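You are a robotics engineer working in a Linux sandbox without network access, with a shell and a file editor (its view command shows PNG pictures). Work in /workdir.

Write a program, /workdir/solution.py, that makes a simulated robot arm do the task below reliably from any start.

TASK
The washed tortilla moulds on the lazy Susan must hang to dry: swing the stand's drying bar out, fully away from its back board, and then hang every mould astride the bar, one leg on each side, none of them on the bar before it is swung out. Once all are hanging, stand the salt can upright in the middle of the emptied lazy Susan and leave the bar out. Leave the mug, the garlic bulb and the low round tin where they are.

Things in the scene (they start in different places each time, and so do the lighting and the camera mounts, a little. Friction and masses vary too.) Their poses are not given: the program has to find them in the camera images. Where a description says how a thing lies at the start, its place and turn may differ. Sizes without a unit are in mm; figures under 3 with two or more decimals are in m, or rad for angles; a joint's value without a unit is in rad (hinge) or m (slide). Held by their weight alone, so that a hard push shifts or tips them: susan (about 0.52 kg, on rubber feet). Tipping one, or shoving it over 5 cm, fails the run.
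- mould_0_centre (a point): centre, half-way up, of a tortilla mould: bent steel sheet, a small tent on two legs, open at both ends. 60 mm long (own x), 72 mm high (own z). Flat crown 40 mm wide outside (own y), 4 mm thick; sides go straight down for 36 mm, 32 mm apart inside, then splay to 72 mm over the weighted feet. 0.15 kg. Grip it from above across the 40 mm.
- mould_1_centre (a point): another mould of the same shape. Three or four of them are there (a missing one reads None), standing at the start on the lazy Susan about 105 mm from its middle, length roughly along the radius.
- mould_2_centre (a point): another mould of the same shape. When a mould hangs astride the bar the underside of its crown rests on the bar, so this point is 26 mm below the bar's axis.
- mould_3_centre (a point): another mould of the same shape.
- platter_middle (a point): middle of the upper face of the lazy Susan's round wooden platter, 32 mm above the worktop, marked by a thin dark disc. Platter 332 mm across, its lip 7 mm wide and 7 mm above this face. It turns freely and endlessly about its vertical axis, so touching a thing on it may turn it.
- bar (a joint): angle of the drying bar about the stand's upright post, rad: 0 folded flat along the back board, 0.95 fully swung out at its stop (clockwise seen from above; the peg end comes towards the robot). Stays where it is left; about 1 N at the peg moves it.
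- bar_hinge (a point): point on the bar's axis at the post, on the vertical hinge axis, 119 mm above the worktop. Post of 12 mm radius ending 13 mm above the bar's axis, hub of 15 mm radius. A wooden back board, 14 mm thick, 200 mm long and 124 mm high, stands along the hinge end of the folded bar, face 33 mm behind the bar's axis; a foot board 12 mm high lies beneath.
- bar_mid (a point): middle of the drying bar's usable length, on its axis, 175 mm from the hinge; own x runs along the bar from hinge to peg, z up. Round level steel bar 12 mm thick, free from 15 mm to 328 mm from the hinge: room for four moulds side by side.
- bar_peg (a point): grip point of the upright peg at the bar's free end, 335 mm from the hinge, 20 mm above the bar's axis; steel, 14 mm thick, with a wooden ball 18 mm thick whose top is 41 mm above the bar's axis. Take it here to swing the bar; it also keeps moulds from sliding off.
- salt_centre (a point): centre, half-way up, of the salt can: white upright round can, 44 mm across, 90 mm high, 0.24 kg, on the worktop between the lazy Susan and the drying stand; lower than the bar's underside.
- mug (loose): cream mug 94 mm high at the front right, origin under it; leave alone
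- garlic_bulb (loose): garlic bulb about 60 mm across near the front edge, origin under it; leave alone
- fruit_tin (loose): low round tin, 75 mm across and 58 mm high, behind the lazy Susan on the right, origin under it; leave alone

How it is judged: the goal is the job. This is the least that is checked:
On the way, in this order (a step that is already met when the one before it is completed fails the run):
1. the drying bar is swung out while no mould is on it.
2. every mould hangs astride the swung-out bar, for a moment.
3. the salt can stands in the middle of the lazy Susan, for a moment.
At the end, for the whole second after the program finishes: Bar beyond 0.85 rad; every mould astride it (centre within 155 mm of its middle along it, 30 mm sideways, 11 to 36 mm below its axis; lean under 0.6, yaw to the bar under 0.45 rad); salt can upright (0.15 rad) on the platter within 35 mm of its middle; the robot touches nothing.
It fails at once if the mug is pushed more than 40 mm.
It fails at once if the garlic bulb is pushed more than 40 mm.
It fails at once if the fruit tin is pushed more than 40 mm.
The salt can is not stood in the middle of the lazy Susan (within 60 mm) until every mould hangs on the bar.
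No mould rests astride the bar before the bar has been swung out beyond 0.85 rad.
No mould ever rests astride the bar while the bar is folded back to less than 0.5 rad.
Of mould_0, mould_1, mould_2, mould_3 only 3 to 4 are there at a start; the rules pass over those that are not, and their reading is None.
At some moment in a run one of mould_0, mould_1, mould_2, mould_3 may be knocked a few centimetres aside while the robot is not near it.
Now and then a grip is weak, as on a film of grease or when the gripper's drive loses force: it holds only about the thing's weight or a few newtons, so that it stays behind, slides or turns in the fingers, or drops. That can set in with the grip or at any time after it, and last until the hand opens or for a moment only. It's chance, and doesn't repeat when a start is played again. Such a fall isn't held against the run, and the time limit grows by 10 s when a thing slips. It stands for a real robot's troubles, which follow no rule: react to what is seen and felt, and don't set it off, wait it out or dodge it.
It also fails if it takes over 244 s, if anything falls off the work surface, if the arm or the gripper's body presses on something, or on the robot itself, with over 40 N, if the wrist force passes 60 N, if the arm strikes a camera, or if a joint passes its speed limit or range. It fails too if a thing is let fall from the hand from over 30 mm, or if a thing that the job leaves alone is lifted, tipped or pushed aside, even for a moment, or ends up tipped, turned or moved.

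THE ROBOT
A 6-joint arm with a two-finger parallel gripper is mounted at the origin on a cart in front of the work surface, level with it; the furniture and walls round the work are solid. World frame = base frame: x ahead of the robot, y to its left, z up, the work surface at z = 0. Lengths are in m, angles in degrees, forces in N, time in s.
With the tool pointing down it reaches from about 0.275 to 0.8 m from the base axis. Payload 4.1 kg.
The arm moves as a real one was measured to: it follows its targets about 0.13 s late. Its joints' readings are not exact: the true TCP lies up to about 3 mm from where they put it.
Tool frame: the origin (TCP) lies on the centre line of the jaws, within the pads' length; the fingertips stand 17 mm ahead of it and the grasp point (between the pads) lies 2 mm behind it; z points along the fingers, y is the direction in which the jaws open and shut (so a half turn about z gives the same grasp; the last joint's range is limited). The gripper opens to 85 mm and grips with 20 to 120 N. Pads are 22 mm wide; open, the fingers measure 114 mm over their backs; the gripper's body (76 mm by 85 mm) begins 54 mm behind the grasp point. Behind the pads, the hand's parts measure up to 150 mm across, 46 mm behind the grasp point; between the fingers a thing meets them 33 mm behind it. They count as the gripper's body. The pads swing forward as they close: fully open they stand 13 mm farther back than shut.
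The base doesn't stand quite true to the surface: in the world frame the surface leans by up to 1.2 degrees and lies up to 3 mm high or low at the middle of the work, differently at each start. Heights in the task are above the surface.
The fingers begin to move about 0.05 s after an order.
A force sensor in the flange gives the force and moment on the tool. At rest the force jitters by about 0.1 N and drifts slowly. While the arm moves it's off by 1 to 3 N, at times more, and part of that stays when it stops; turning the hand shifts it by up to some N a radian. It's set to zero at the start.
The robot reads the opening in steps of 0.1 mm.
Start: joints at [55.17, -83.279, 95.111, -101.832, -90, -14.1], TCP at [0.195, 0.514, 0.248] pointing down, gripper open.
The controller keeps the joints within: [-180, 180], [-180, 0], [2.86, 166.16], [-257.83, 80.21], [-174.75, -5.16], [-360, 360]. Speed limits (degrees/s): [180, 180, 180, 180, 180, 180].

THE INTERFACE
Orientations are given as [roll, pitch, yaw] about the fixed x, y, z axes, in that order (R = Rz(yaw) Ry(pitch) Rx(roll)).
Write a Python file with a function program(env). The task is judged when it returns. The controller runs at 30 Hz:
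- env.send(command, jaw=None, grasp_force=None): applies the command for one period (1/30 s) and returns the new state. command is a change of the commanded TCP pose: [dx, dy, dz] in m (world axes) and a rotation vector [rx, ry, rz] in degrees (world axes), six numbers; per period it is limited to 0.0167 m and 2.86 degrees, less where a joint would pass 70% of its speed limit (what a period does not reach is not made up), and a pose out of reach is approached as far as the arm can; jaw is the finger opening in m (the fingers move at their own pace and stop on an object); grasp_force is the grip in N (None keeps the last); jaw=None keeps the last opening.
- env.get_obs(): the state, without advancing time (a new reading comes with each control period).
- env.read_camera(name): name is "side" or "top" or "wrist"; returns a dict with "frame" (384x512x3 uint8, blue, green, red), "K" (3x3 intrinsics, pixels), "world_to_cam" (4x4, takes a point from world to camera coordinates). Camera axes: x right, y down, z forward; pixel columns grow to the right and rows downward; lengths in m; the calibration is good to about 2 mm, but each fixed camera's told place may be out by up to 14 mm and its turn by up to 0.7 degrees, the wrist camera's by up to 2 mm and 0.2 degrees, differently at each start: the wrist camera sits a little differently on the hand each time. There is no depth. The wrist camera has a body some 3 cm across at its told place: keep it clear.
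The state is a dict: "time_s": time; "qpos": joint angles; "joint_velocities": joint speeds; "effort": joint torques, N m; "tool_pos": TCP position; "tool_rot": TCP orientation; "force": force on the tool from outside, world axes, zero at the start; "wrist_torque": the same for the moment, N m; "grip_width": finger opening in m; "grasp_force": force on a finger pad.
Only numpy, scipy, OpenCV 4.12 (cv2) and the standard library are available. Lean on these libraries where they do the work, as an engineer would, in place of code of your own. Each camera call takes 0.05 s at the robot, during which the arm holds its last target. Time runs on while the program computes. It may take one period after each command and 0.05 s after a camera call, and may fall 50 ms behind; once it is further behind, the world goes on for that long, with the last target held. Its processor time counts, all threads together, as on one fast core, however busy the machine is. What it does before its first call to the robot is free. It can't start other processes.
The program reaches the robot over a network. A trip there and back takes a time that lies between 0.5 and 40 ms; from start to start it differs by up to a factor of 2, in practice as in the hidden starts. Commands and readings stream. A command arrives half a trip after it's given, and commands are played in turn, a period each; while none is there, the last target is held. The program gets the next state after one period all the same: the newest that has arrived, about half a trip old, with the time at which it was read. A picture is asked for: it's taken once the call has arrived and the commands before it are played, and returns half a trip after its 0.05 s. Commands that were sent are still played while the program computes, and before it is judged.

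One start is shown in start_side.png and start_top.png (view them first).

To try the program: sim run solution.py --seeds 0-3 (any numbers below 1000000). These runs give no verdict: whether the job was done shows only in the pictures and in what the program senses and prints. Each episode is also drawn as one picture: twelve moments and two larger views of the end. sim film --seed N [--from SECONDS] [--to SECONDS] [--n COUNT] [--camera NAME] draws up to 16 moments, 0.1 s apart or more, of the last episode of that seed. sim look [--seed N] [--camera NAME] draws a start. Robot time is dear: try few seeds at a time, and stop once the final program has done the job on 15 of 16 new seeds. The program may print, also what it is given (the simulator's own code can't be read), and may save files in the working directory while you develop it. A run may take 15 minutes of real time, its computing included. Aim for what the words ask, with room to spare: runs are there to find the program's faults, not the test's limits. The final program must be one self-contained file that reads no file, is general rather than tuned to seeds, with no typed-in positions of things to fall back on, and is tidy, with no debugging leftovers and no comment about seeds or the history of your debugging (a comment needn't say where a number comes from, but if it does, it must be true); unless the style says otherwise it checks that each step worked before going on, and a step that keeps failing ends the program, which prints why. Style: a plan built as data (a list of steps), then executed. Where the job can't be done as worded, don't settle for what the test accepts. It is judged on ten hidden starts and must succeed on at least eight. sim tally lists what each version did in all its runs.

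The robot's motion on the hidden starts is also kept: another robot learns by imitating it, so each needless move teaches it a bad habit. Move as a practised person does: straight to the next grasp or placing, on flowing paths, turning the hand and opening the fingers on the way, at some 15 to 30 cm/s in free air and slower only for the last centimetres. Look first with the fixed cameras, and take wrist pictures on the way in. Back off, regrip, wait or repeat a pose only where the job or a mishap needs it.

```bash
cd /workdir; ls -la; sim --help; nproc; python3 -c "import cv2,scipy,numpy;print(cv2.__version__,scipy.__version__,numpy.__version__)"
```

View /workdir/start_side.png

View /workdir/start_top.png

```text
total 612
drwxr-xr-x  3 agent agent   4096 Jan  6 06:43 .
drwxr-xr-x 23 root  root    4096 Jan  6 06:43 ..
drwxr-xr-x  2 agent agent   4096 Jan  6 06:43 pics
-rw-r--r--  1 agent agent 348482 Jan  1  1970 start_side.png
-rw-r--r--  1 agent agent 260328 Jan  1  1970 start_top.png
usage: sim [-h] {run,look,film,tally} ...

positional arguments:
  {run,look,film,tally}

options:
  -h, --help            show this help message and exit
4
4.12.0 1.16.1 2.3.5
```

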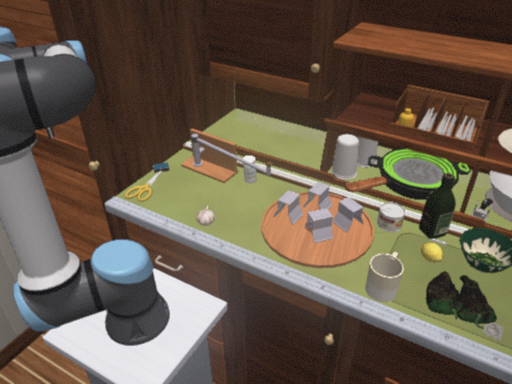

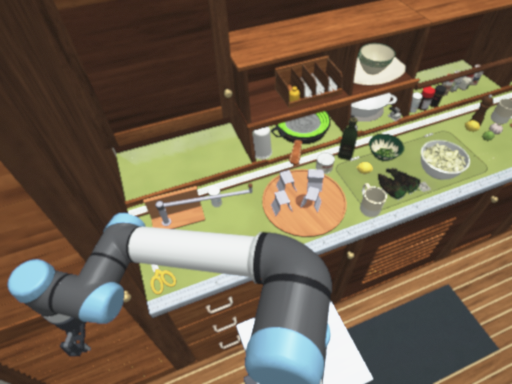

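```bash
cd /workdir; for c in run look film tally; do sim $c --help; done; ls pics; sim tally
```

```bash
cd /workdir; python3 -c "
import cv2
for n,b in (('side',(100,100,420,320)),('top',(110,120,410,300))):
    im=cv2.imread(f'start_{n}.png');print(im.shape)
    cv2.imwrite(f'/tmp/{n}.png',cv2.resize(im[b[1]:b[3],b[0]:b[2]],None,fx=4,fy=4,interpolation=cv2.INTER_CUBIC))
"
```

View /tmp/side.png

View /tmp/top.png

```text
usage: sim run [-h] [--seeds SEEDS] [--film] program

positional arguments:
  program

options:
  -h, --help     show this help message and exit
  --seeds SEEDS
  --film
usage: sim look [-h] [--seed SEED] [--camera CAMERA]

options:
  -h, --help       show this help message and exit
  --seed SEED
  --camera CAMERA
usage: sim film [-h] [--seed SEED] [--from START] [--to STOP] [--n N]
                [--camera CAMERA]

options:
  -h, --help       show this help message and exit
  --seed SEED
  --from START
  --to STOP
  --n N
  --camera CAMERA
usage: sim tally [-h] [program]

positional arguments:
  program

options:
  -h, --help  show this help message and exit
no runs yet
```

```text
(384, 512, 3)
(384, 512, 3)
```

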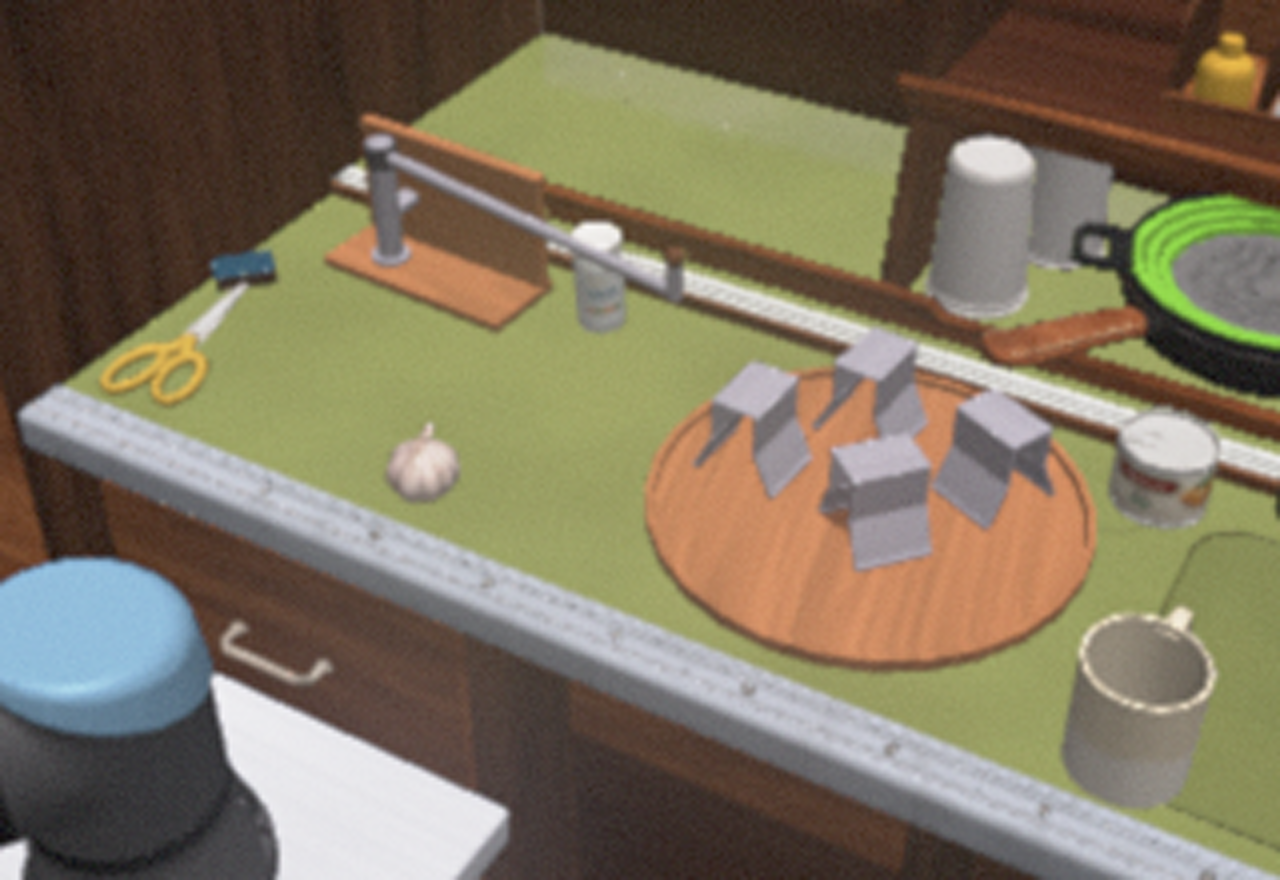

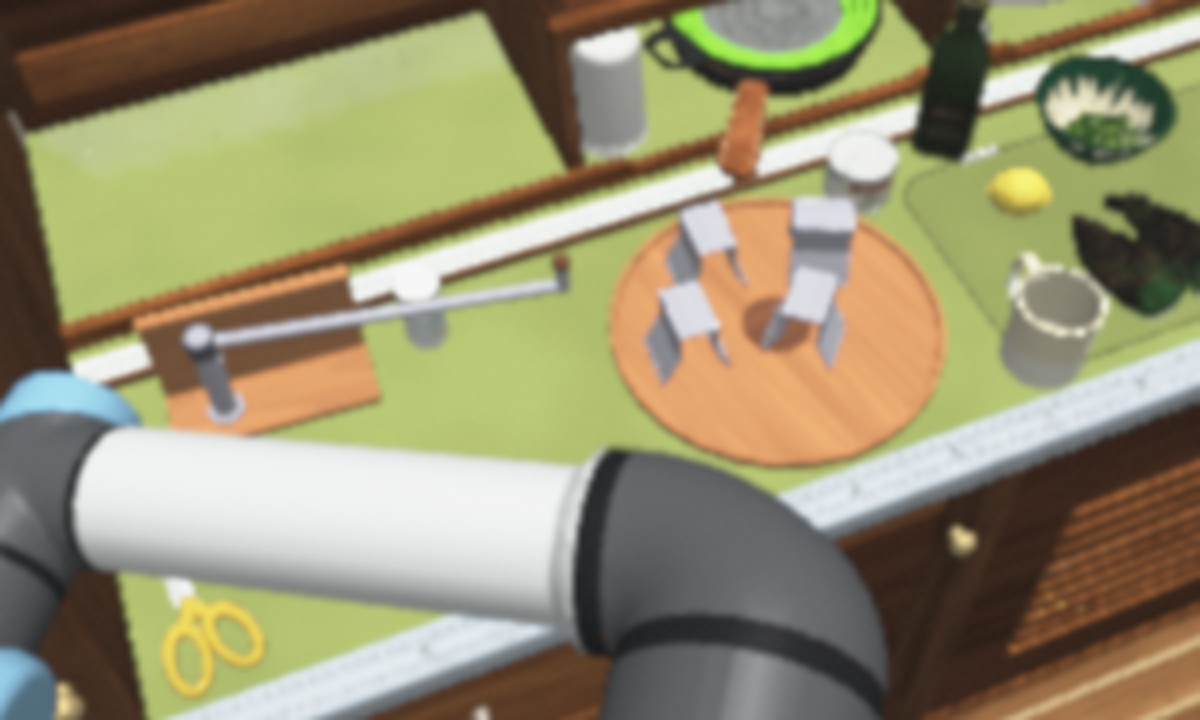

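```bash
cd /workdir; mkdir -p data; sim look --seed 1; sim look --seed 1 --camera wrist; ls pics
cat > grab.py <<'E'
import numpy as np, pickle, time, os
def program(env):
    o=env.get_obs()
    d={n:env.read_camera(n) for n in ('side','top','wrist')}
    d['obs']=o
    k=len(os.listdir('/workdir/data'))
    np.set_printoptions(precision=4,suppress=True)
    print(o)
    for n in ('side','top','wrist'):
        print(n,d[n]['K'],np.linalg.inv(d[n]['world_to_cam']))
    pickle.dump(d,open('/workdir/data/s%d.pkl'%(time.time_ns()%10**13),'wb'))
E
time sim run grab.py --seeds 0-1; ls data pics
```

```text
picture: /workdir/pics/look_1.png
picture: /workdir/pics/look_2.png
look_1.png
look_2.png
seed 0: ran (1.57 s)
  peaks (forces smoothed over 0.04 s; joint_speed as a share of its limit): {'wrist_N': 0.02, 'joint_speed': 0.0}
  printed:
    {'time_s': 0.0, 'qpos': array([  55.1696,  -83.2794,   95.1115, -101.8316,  -90.0002,  -14.1009]), 'joint_velocities': array([ 0.0845, -0.0432, -0.1938, -0.0505, -0.1508,  0.0118]), 'effort': array([ -0.0523, -28.34  , -22.6322,  -2.5043,  -0.0105,   0.0014]), 'tool_pos': array([0.1947, 0.5144, 0.2483]), 'tool_rot': array([179.9999,   0.0005,  69.2706]), 'force': array([0., 0., 0.]), 'wrist_torque': array([-0.    , -0.0006,  0.0004]), 'grasp_force': 0.0, 'grip_width': 0.085396}
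    side [[441.353    0.     268.4996]
     [  0.     441.353  192.4725]
     [  0.       0.       1.    ]] [[ 0.4425 -0.5363  0.7188 -0.4472]
     [-0.8961 -0.2337  0.3774 -0.61  ]
     [-0.0344 -0.8111 -0.584   0.8681]
     [ 0.      0.      0.      1.    ]]
    top [[356.1777   0.     262.164 ]
     [  0.     356.1777 193.0523]
     [  0.       0.       1.    ]] [[-0.3999 -0.7194  0.5679 -0.2239]
     [-0.9165  0.3175 -0.2433  0.2274]
     [-0.0053 -0.6178 -0.7863  1.1445]
     [ 0.      0.      0.      1.    ]]
    wrist [[372.6966   0.     257.733 ]
     [  0.     372.6966 192.2501]
     [  0.       0.       1.    ]] [[ 0.9353 -0.3372 -0.1071  0.2351]
     [-0.3538 -0.8916 -0.2826  0.5811]
     [-0.0002  0.3022 -0.9532  0.3735]
     [ 0.      0.      0.      1.    ]]
seed 1: ran (1.55 s)
  peaks (forces smoothed over 0.04 s; joint_speed as a share of its limit): {'wrist_N': 0.02, 'joint_speed': 0.0}
  printed:
    {'time_s': 0.0, 'qpos': array([  55.1703,  -83.2794,   95.1108, -101.8322,  -90.0002,  -14.1003]), 'joint_velocities': array([-0.0219,  0.0304, -0.1426,  0.0077,  0.1832,  0.1459]), 'effort': array([ -0.5414, -27.5899, -22.7412,  -2.5352,  -0.0167,   0.0033]), 'tool_pos': array([0.1947, 0.5144, 0.2483]), 'tool_rot': array([179.9996,  -0.0008,  69.2706]), 'force': array([0., 0., 0.]), 'wrist_torque': array([0.0074, 0.0049, 0.0028]), 'grasp_force': 0.0, 'grip_width': 0.085396}
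    side [[441.353    0.     268.4996]
     [  0.     441.353  192.4725]
     [  0.       0.       1.    ]] [[ 0.4422 -0.5658  0.6959 -0.4148]
     [-0.8968 -0.2668  0.3529 -0.5952]
     [-0.014  -0.7802 -0.6254  0.9107]
     [ 0.      0.      0.      1.    ]]
    top [[356.1777   0.     262.164 ]
     [  0.     356.1777 193.0523]
     [  0.       0.       1.    ]] [[-0.4362 -0.7206  0.5389 -0.2156]
     [-0.8998  0.3558 -0.2524  0.2337]
     [-0.0099 -0.595  -0.8036  1.1387]
     [ 0.      0.      0.      1.    ]]
    wrist [[372.6966   0.     257.733 ]
     [  0.     372.6966 192.2501]
     [  0.       0.       1.    ]] [[ 0.9353 -0.3372 -0.1071  0.2351]
     [-0.3538 -0.8916 -0.2826  0.5811]
     [-0.0002  0.3022 -0.9532  0.3735]
     [ 0.      0.      0.      1.    ]]
2 run
data:
s7984780516241.pkl
s7989325681171.pkl

pics:
look_1.png
look_2.png

real	0m45.807s
user	0m0.037s
sys	0m0.083s
```

```bash
cd /workdir; time (for s in 2 3 4 5 6 7; do sim look --seed $s; done); python3 -c "
import cv2
for i in range(1,9): print(cv2.imread(f'pics/look_{i}.png').shape)"
```

View /workdir/pics/look_1.png

View /workdir/pics/look_2.png

```text
picture: /workdir/pics/look_3.png
picture: /workdir/pics/look_4.png
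picture: /workdir/pics/look_5.png
picture: /workdir/pics/look_6.png
picture: /workdir/pics/look_7.png
picture: /workdir/pics/look_8.png
(384, 512, 3)
(384, 512, 3)
(384, 512, 3)
(384, 512, 3)
(384, 512, 3)
(384, 512, 3)
(384, 512, 3)
(384, 512, 3)

real	2m0.601s
user	0m0.216s
sys	0m0.046s
```

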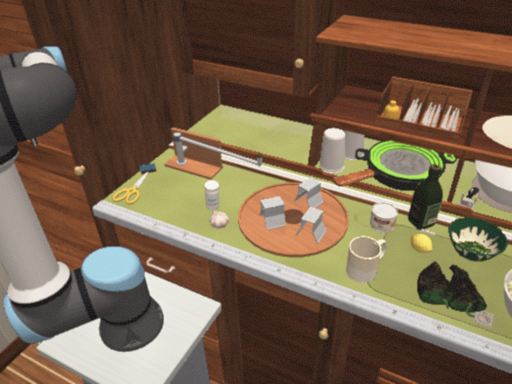

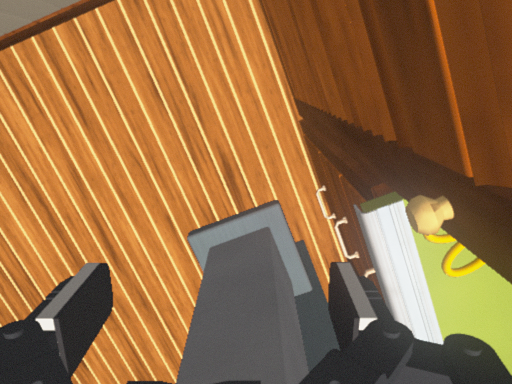

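```bash
cd /workdir; python3 -c "
import cv2,numpy as np
ims=[cv2.resize(cv2.imread(f'pics/look_{i}.png')[100:320,90:430],None,fx=2,fy=2,interpolation=cv2.INTER_CUBIC) for i in range(3,9)]
cv2.imwrite('/tmp/a.png',np.vstack([np.hstack(ims[i:i+2]) for i in (0,2,4)]))"
cat > /tmp/rect.py <<'E'
import pickle,glob,cv2,numpy as np
def rect(c,z,x0=0.2,x1=0.95,y0=-0.55,y1=0.65,res=0.001):
    P=c['K']@c['world_to_cam'][:3]
    A=np.array([[0,-res,x1],[-res,0,y1],[0,0,z],[0,0,1]])
    return cv2.warpPerspective(c['frame'],P@A,(int((y1-y0)/res),int((x1-x0)/res)),flags=cv2.INTER_CUBIC|cv2.WARP_INVERSE_MAP)
d=pickle.load(open(sorted(glob.glob('data/*.pkl'))[0],'rb'))
ims=[]
for n in('side','top'):
    im=rect(d[n],0)
    for x in np.arange(.2,.95,.1):
        cv2.line(im,(0,int((.95-x)*1000)),(1200,int((.95-x)*1000)),(255,0,0),1);cv2.putText(im,'%.1f'%x,(0,int((.95-x)*1000)),0,.5,(255,255,255))
    for y in np.arange(-.5,.65,.1):
        cv2.line(im,(int((.65-y)*1000),0),(int((.65-y)*1000),750),(255,0,0),1);cv2.putText(im,'%.1f'%y,(int((.65-y)*1000),15),0,.5,(255,255,255))
    ims.append(im)
cv2.imwrite('/tmp/b.png',np.vstack(ims))
E
python3 /tmp/rect.py
```

View /tmp/a.png

View /tmp/b.png

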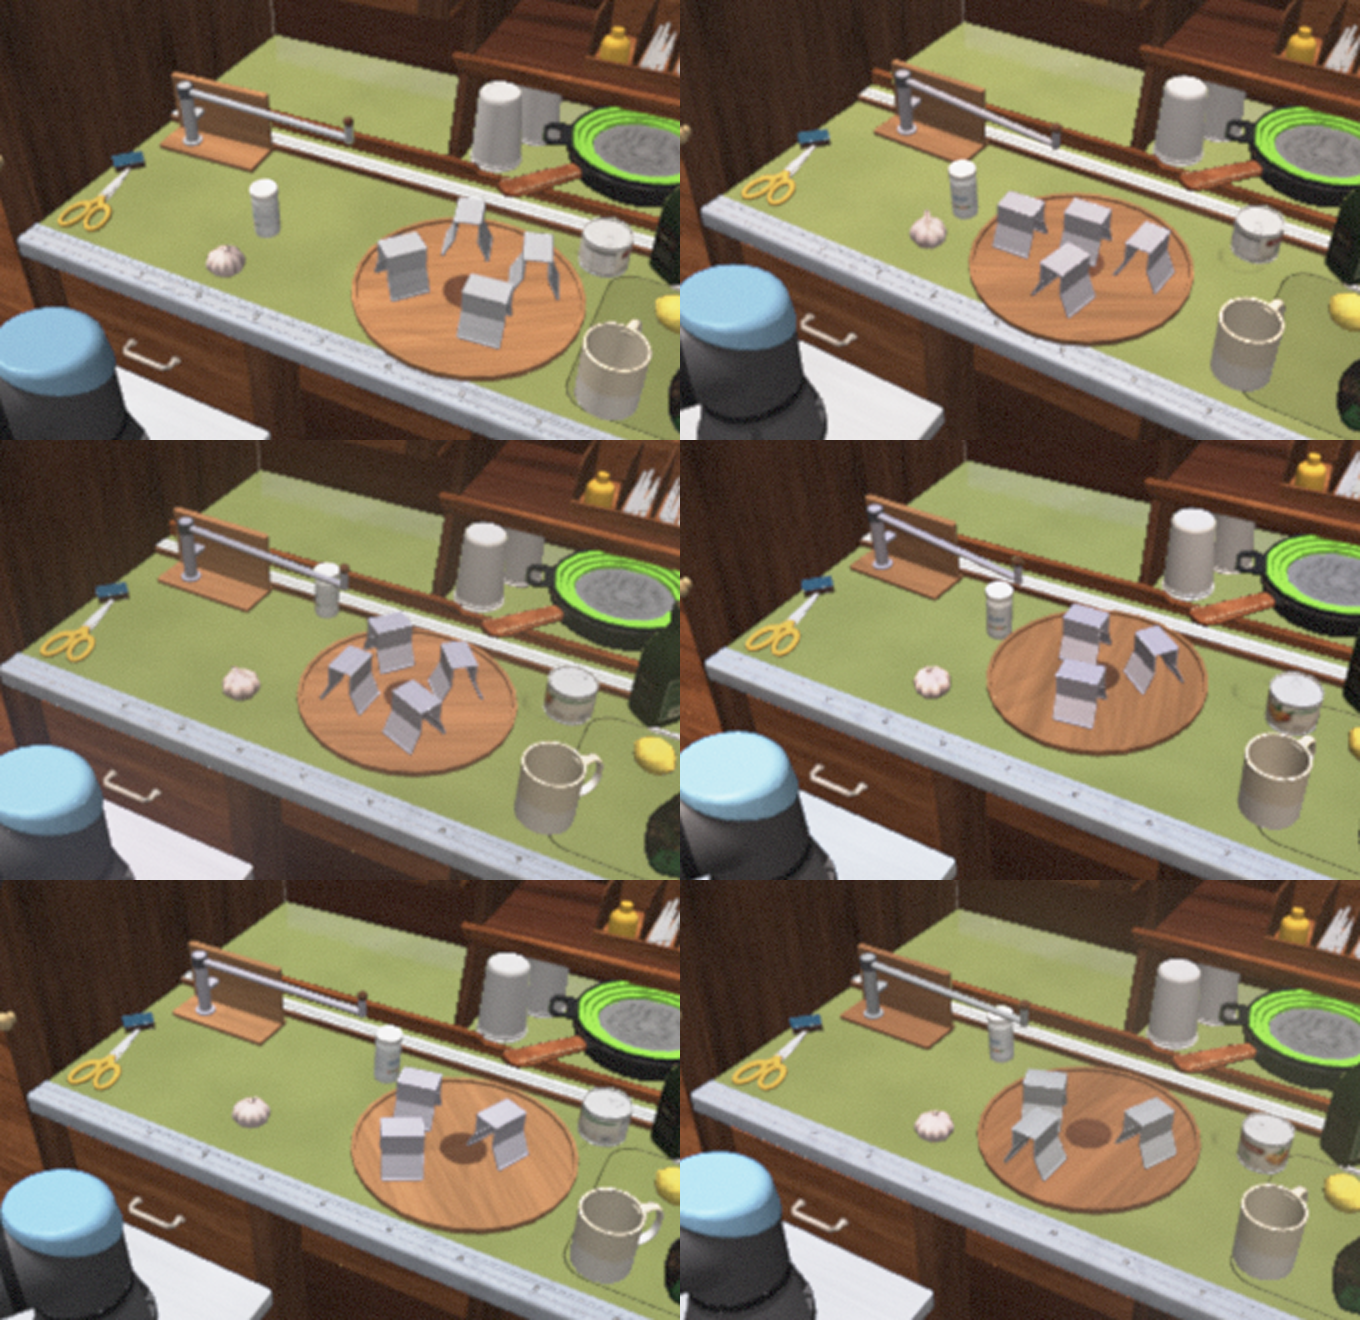

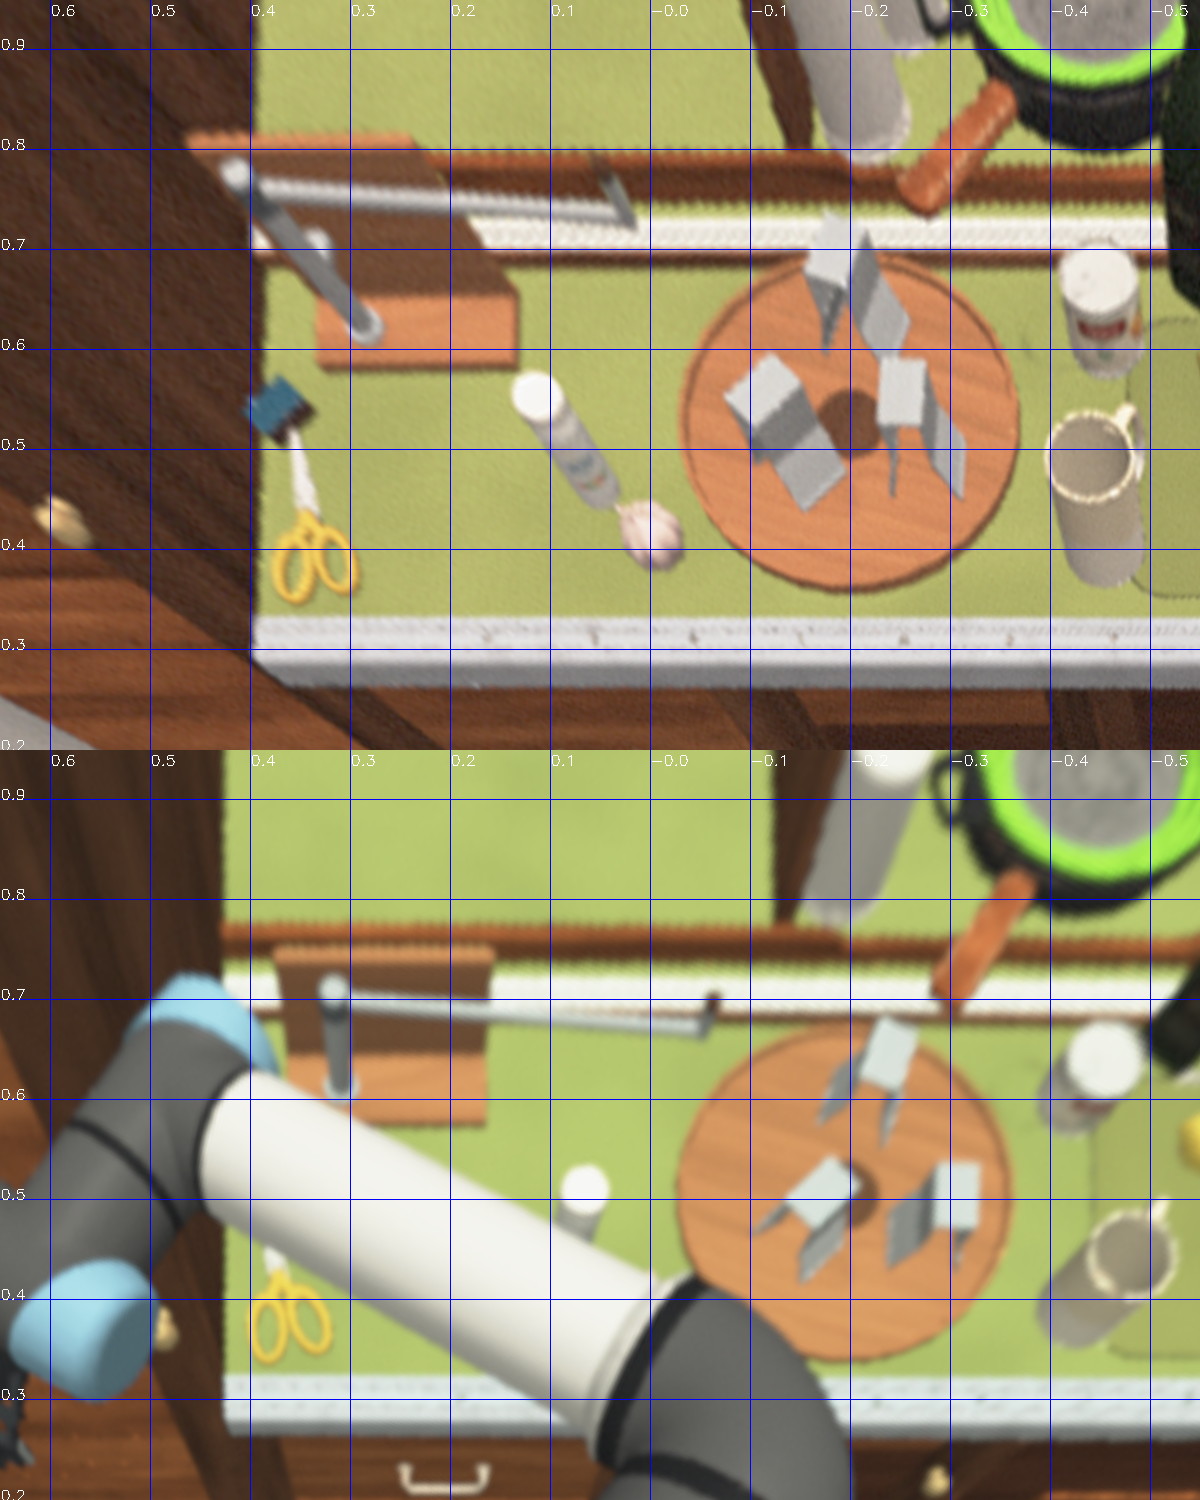

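```bash
cd /workdir; mkdir -p fly; cat > fly.py <<'E'
import numpy as np, pickle, time
from scipy.spatial.transform import Rotation as Rot
def program(env):
    o=env.get_obs()
    d={n:env.read_camera(n) for n in ('side','top')}
    shots=[];log=[]
    cur=np.r_[o['tool_pos'],o['tool_rot'][2]]
    def shot(tag):
        t0=env.get_obs(); c=env.read_camera('wrist'); c['obs']=env.get_obs(); c['pre']=t0; c['tag']=tag; shots.append(c)
    def go(p,T,snap=(),jaw=None):
        nonlocal cur
        p=np.array(p,float);n=int(T*30);a=cur.copy()
        for i in range(1,n+1):
            u=i/n;q=a+(p-a)*(3*u*u-2*u**3)
            dd=q-cur;cur=q
            s=env.send([*dd[:3],0,0,dd[3]],jaw=jaw);log.append((cur.copy(),s))
            if i in [int(k*n) for k in snap]: shot('move')
    def rest(jaw=None):
        go(cur,0.5,jaw=jaw);shot('rest')
    go([.2,.27,.3,69],1.4)
    go([.47,.2,.3,69],1.5,(.7,));rest()
    go([.57,-.02,.24,85],1.6,(.3,.6));rest(0.05)
    go([.45,0.0,.27,36],1.2,(),0.07);rest()
    go([.48,-.2,.27,36],1.4,(.5,));rest()
    go([.48,-.2,.19,36],.8,(.5,));rest(0.04)
    go([.5,-.2,.27,170],2.5,(),0.085);rest()
    d['side2']=env.read_camera('side');d['top2']=env.read_camera('top')
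    d['shots']=shots;d['log']=log
    f='/workdir/fly/s%d.pkl'%(time.time_ns()%10**13);print(f)
    pickle.dump(d,open(f,'wb'))
E
sed -i '/print(/d;/for n in (.side.,.top.,.wrist.):$/d' grab.py; sim run fly.py --seeds 2-3; sim run grab.py --seeds 4-15 | tail -3; ls pics
```

```text
seed 2: ran (15.89 s)
  peaks (forces smoothed over 0.04 s; joint_speed as a share of its limit): {'wrist_N': 2.09, 'joint_speed': 0.44}
  printed:
    /workdir/fly/s8329635020128.pkl
seed 3: ran (15.96 s)
  peaks (forces smoothed over 0.04 s; joint_speed as a share of its limit): {'wrist_N': 2.09, 'joint_speed': 0.44}
  printed:
    /workdir/fly/s8324861333046.pkl
seed 2 drawn, picture: /workdir/pics/film_4_2.png
seed 3 drawn, picture: /workdir/pics/film_4_3.png
2 run
seed 15: ran (1.54 s)
  peaks (forces smoothed over 0.04 s; joint_speed as a share of its limit): {'wrist_N': 0.02, 'joint_speed': 0.0}
12 run
film_4_2.png
film_4_3.png
look_1.png
look_2.png
look_3.png
look_4.png
look_5.png
look_6.png
look_7.png
look_8.png
```

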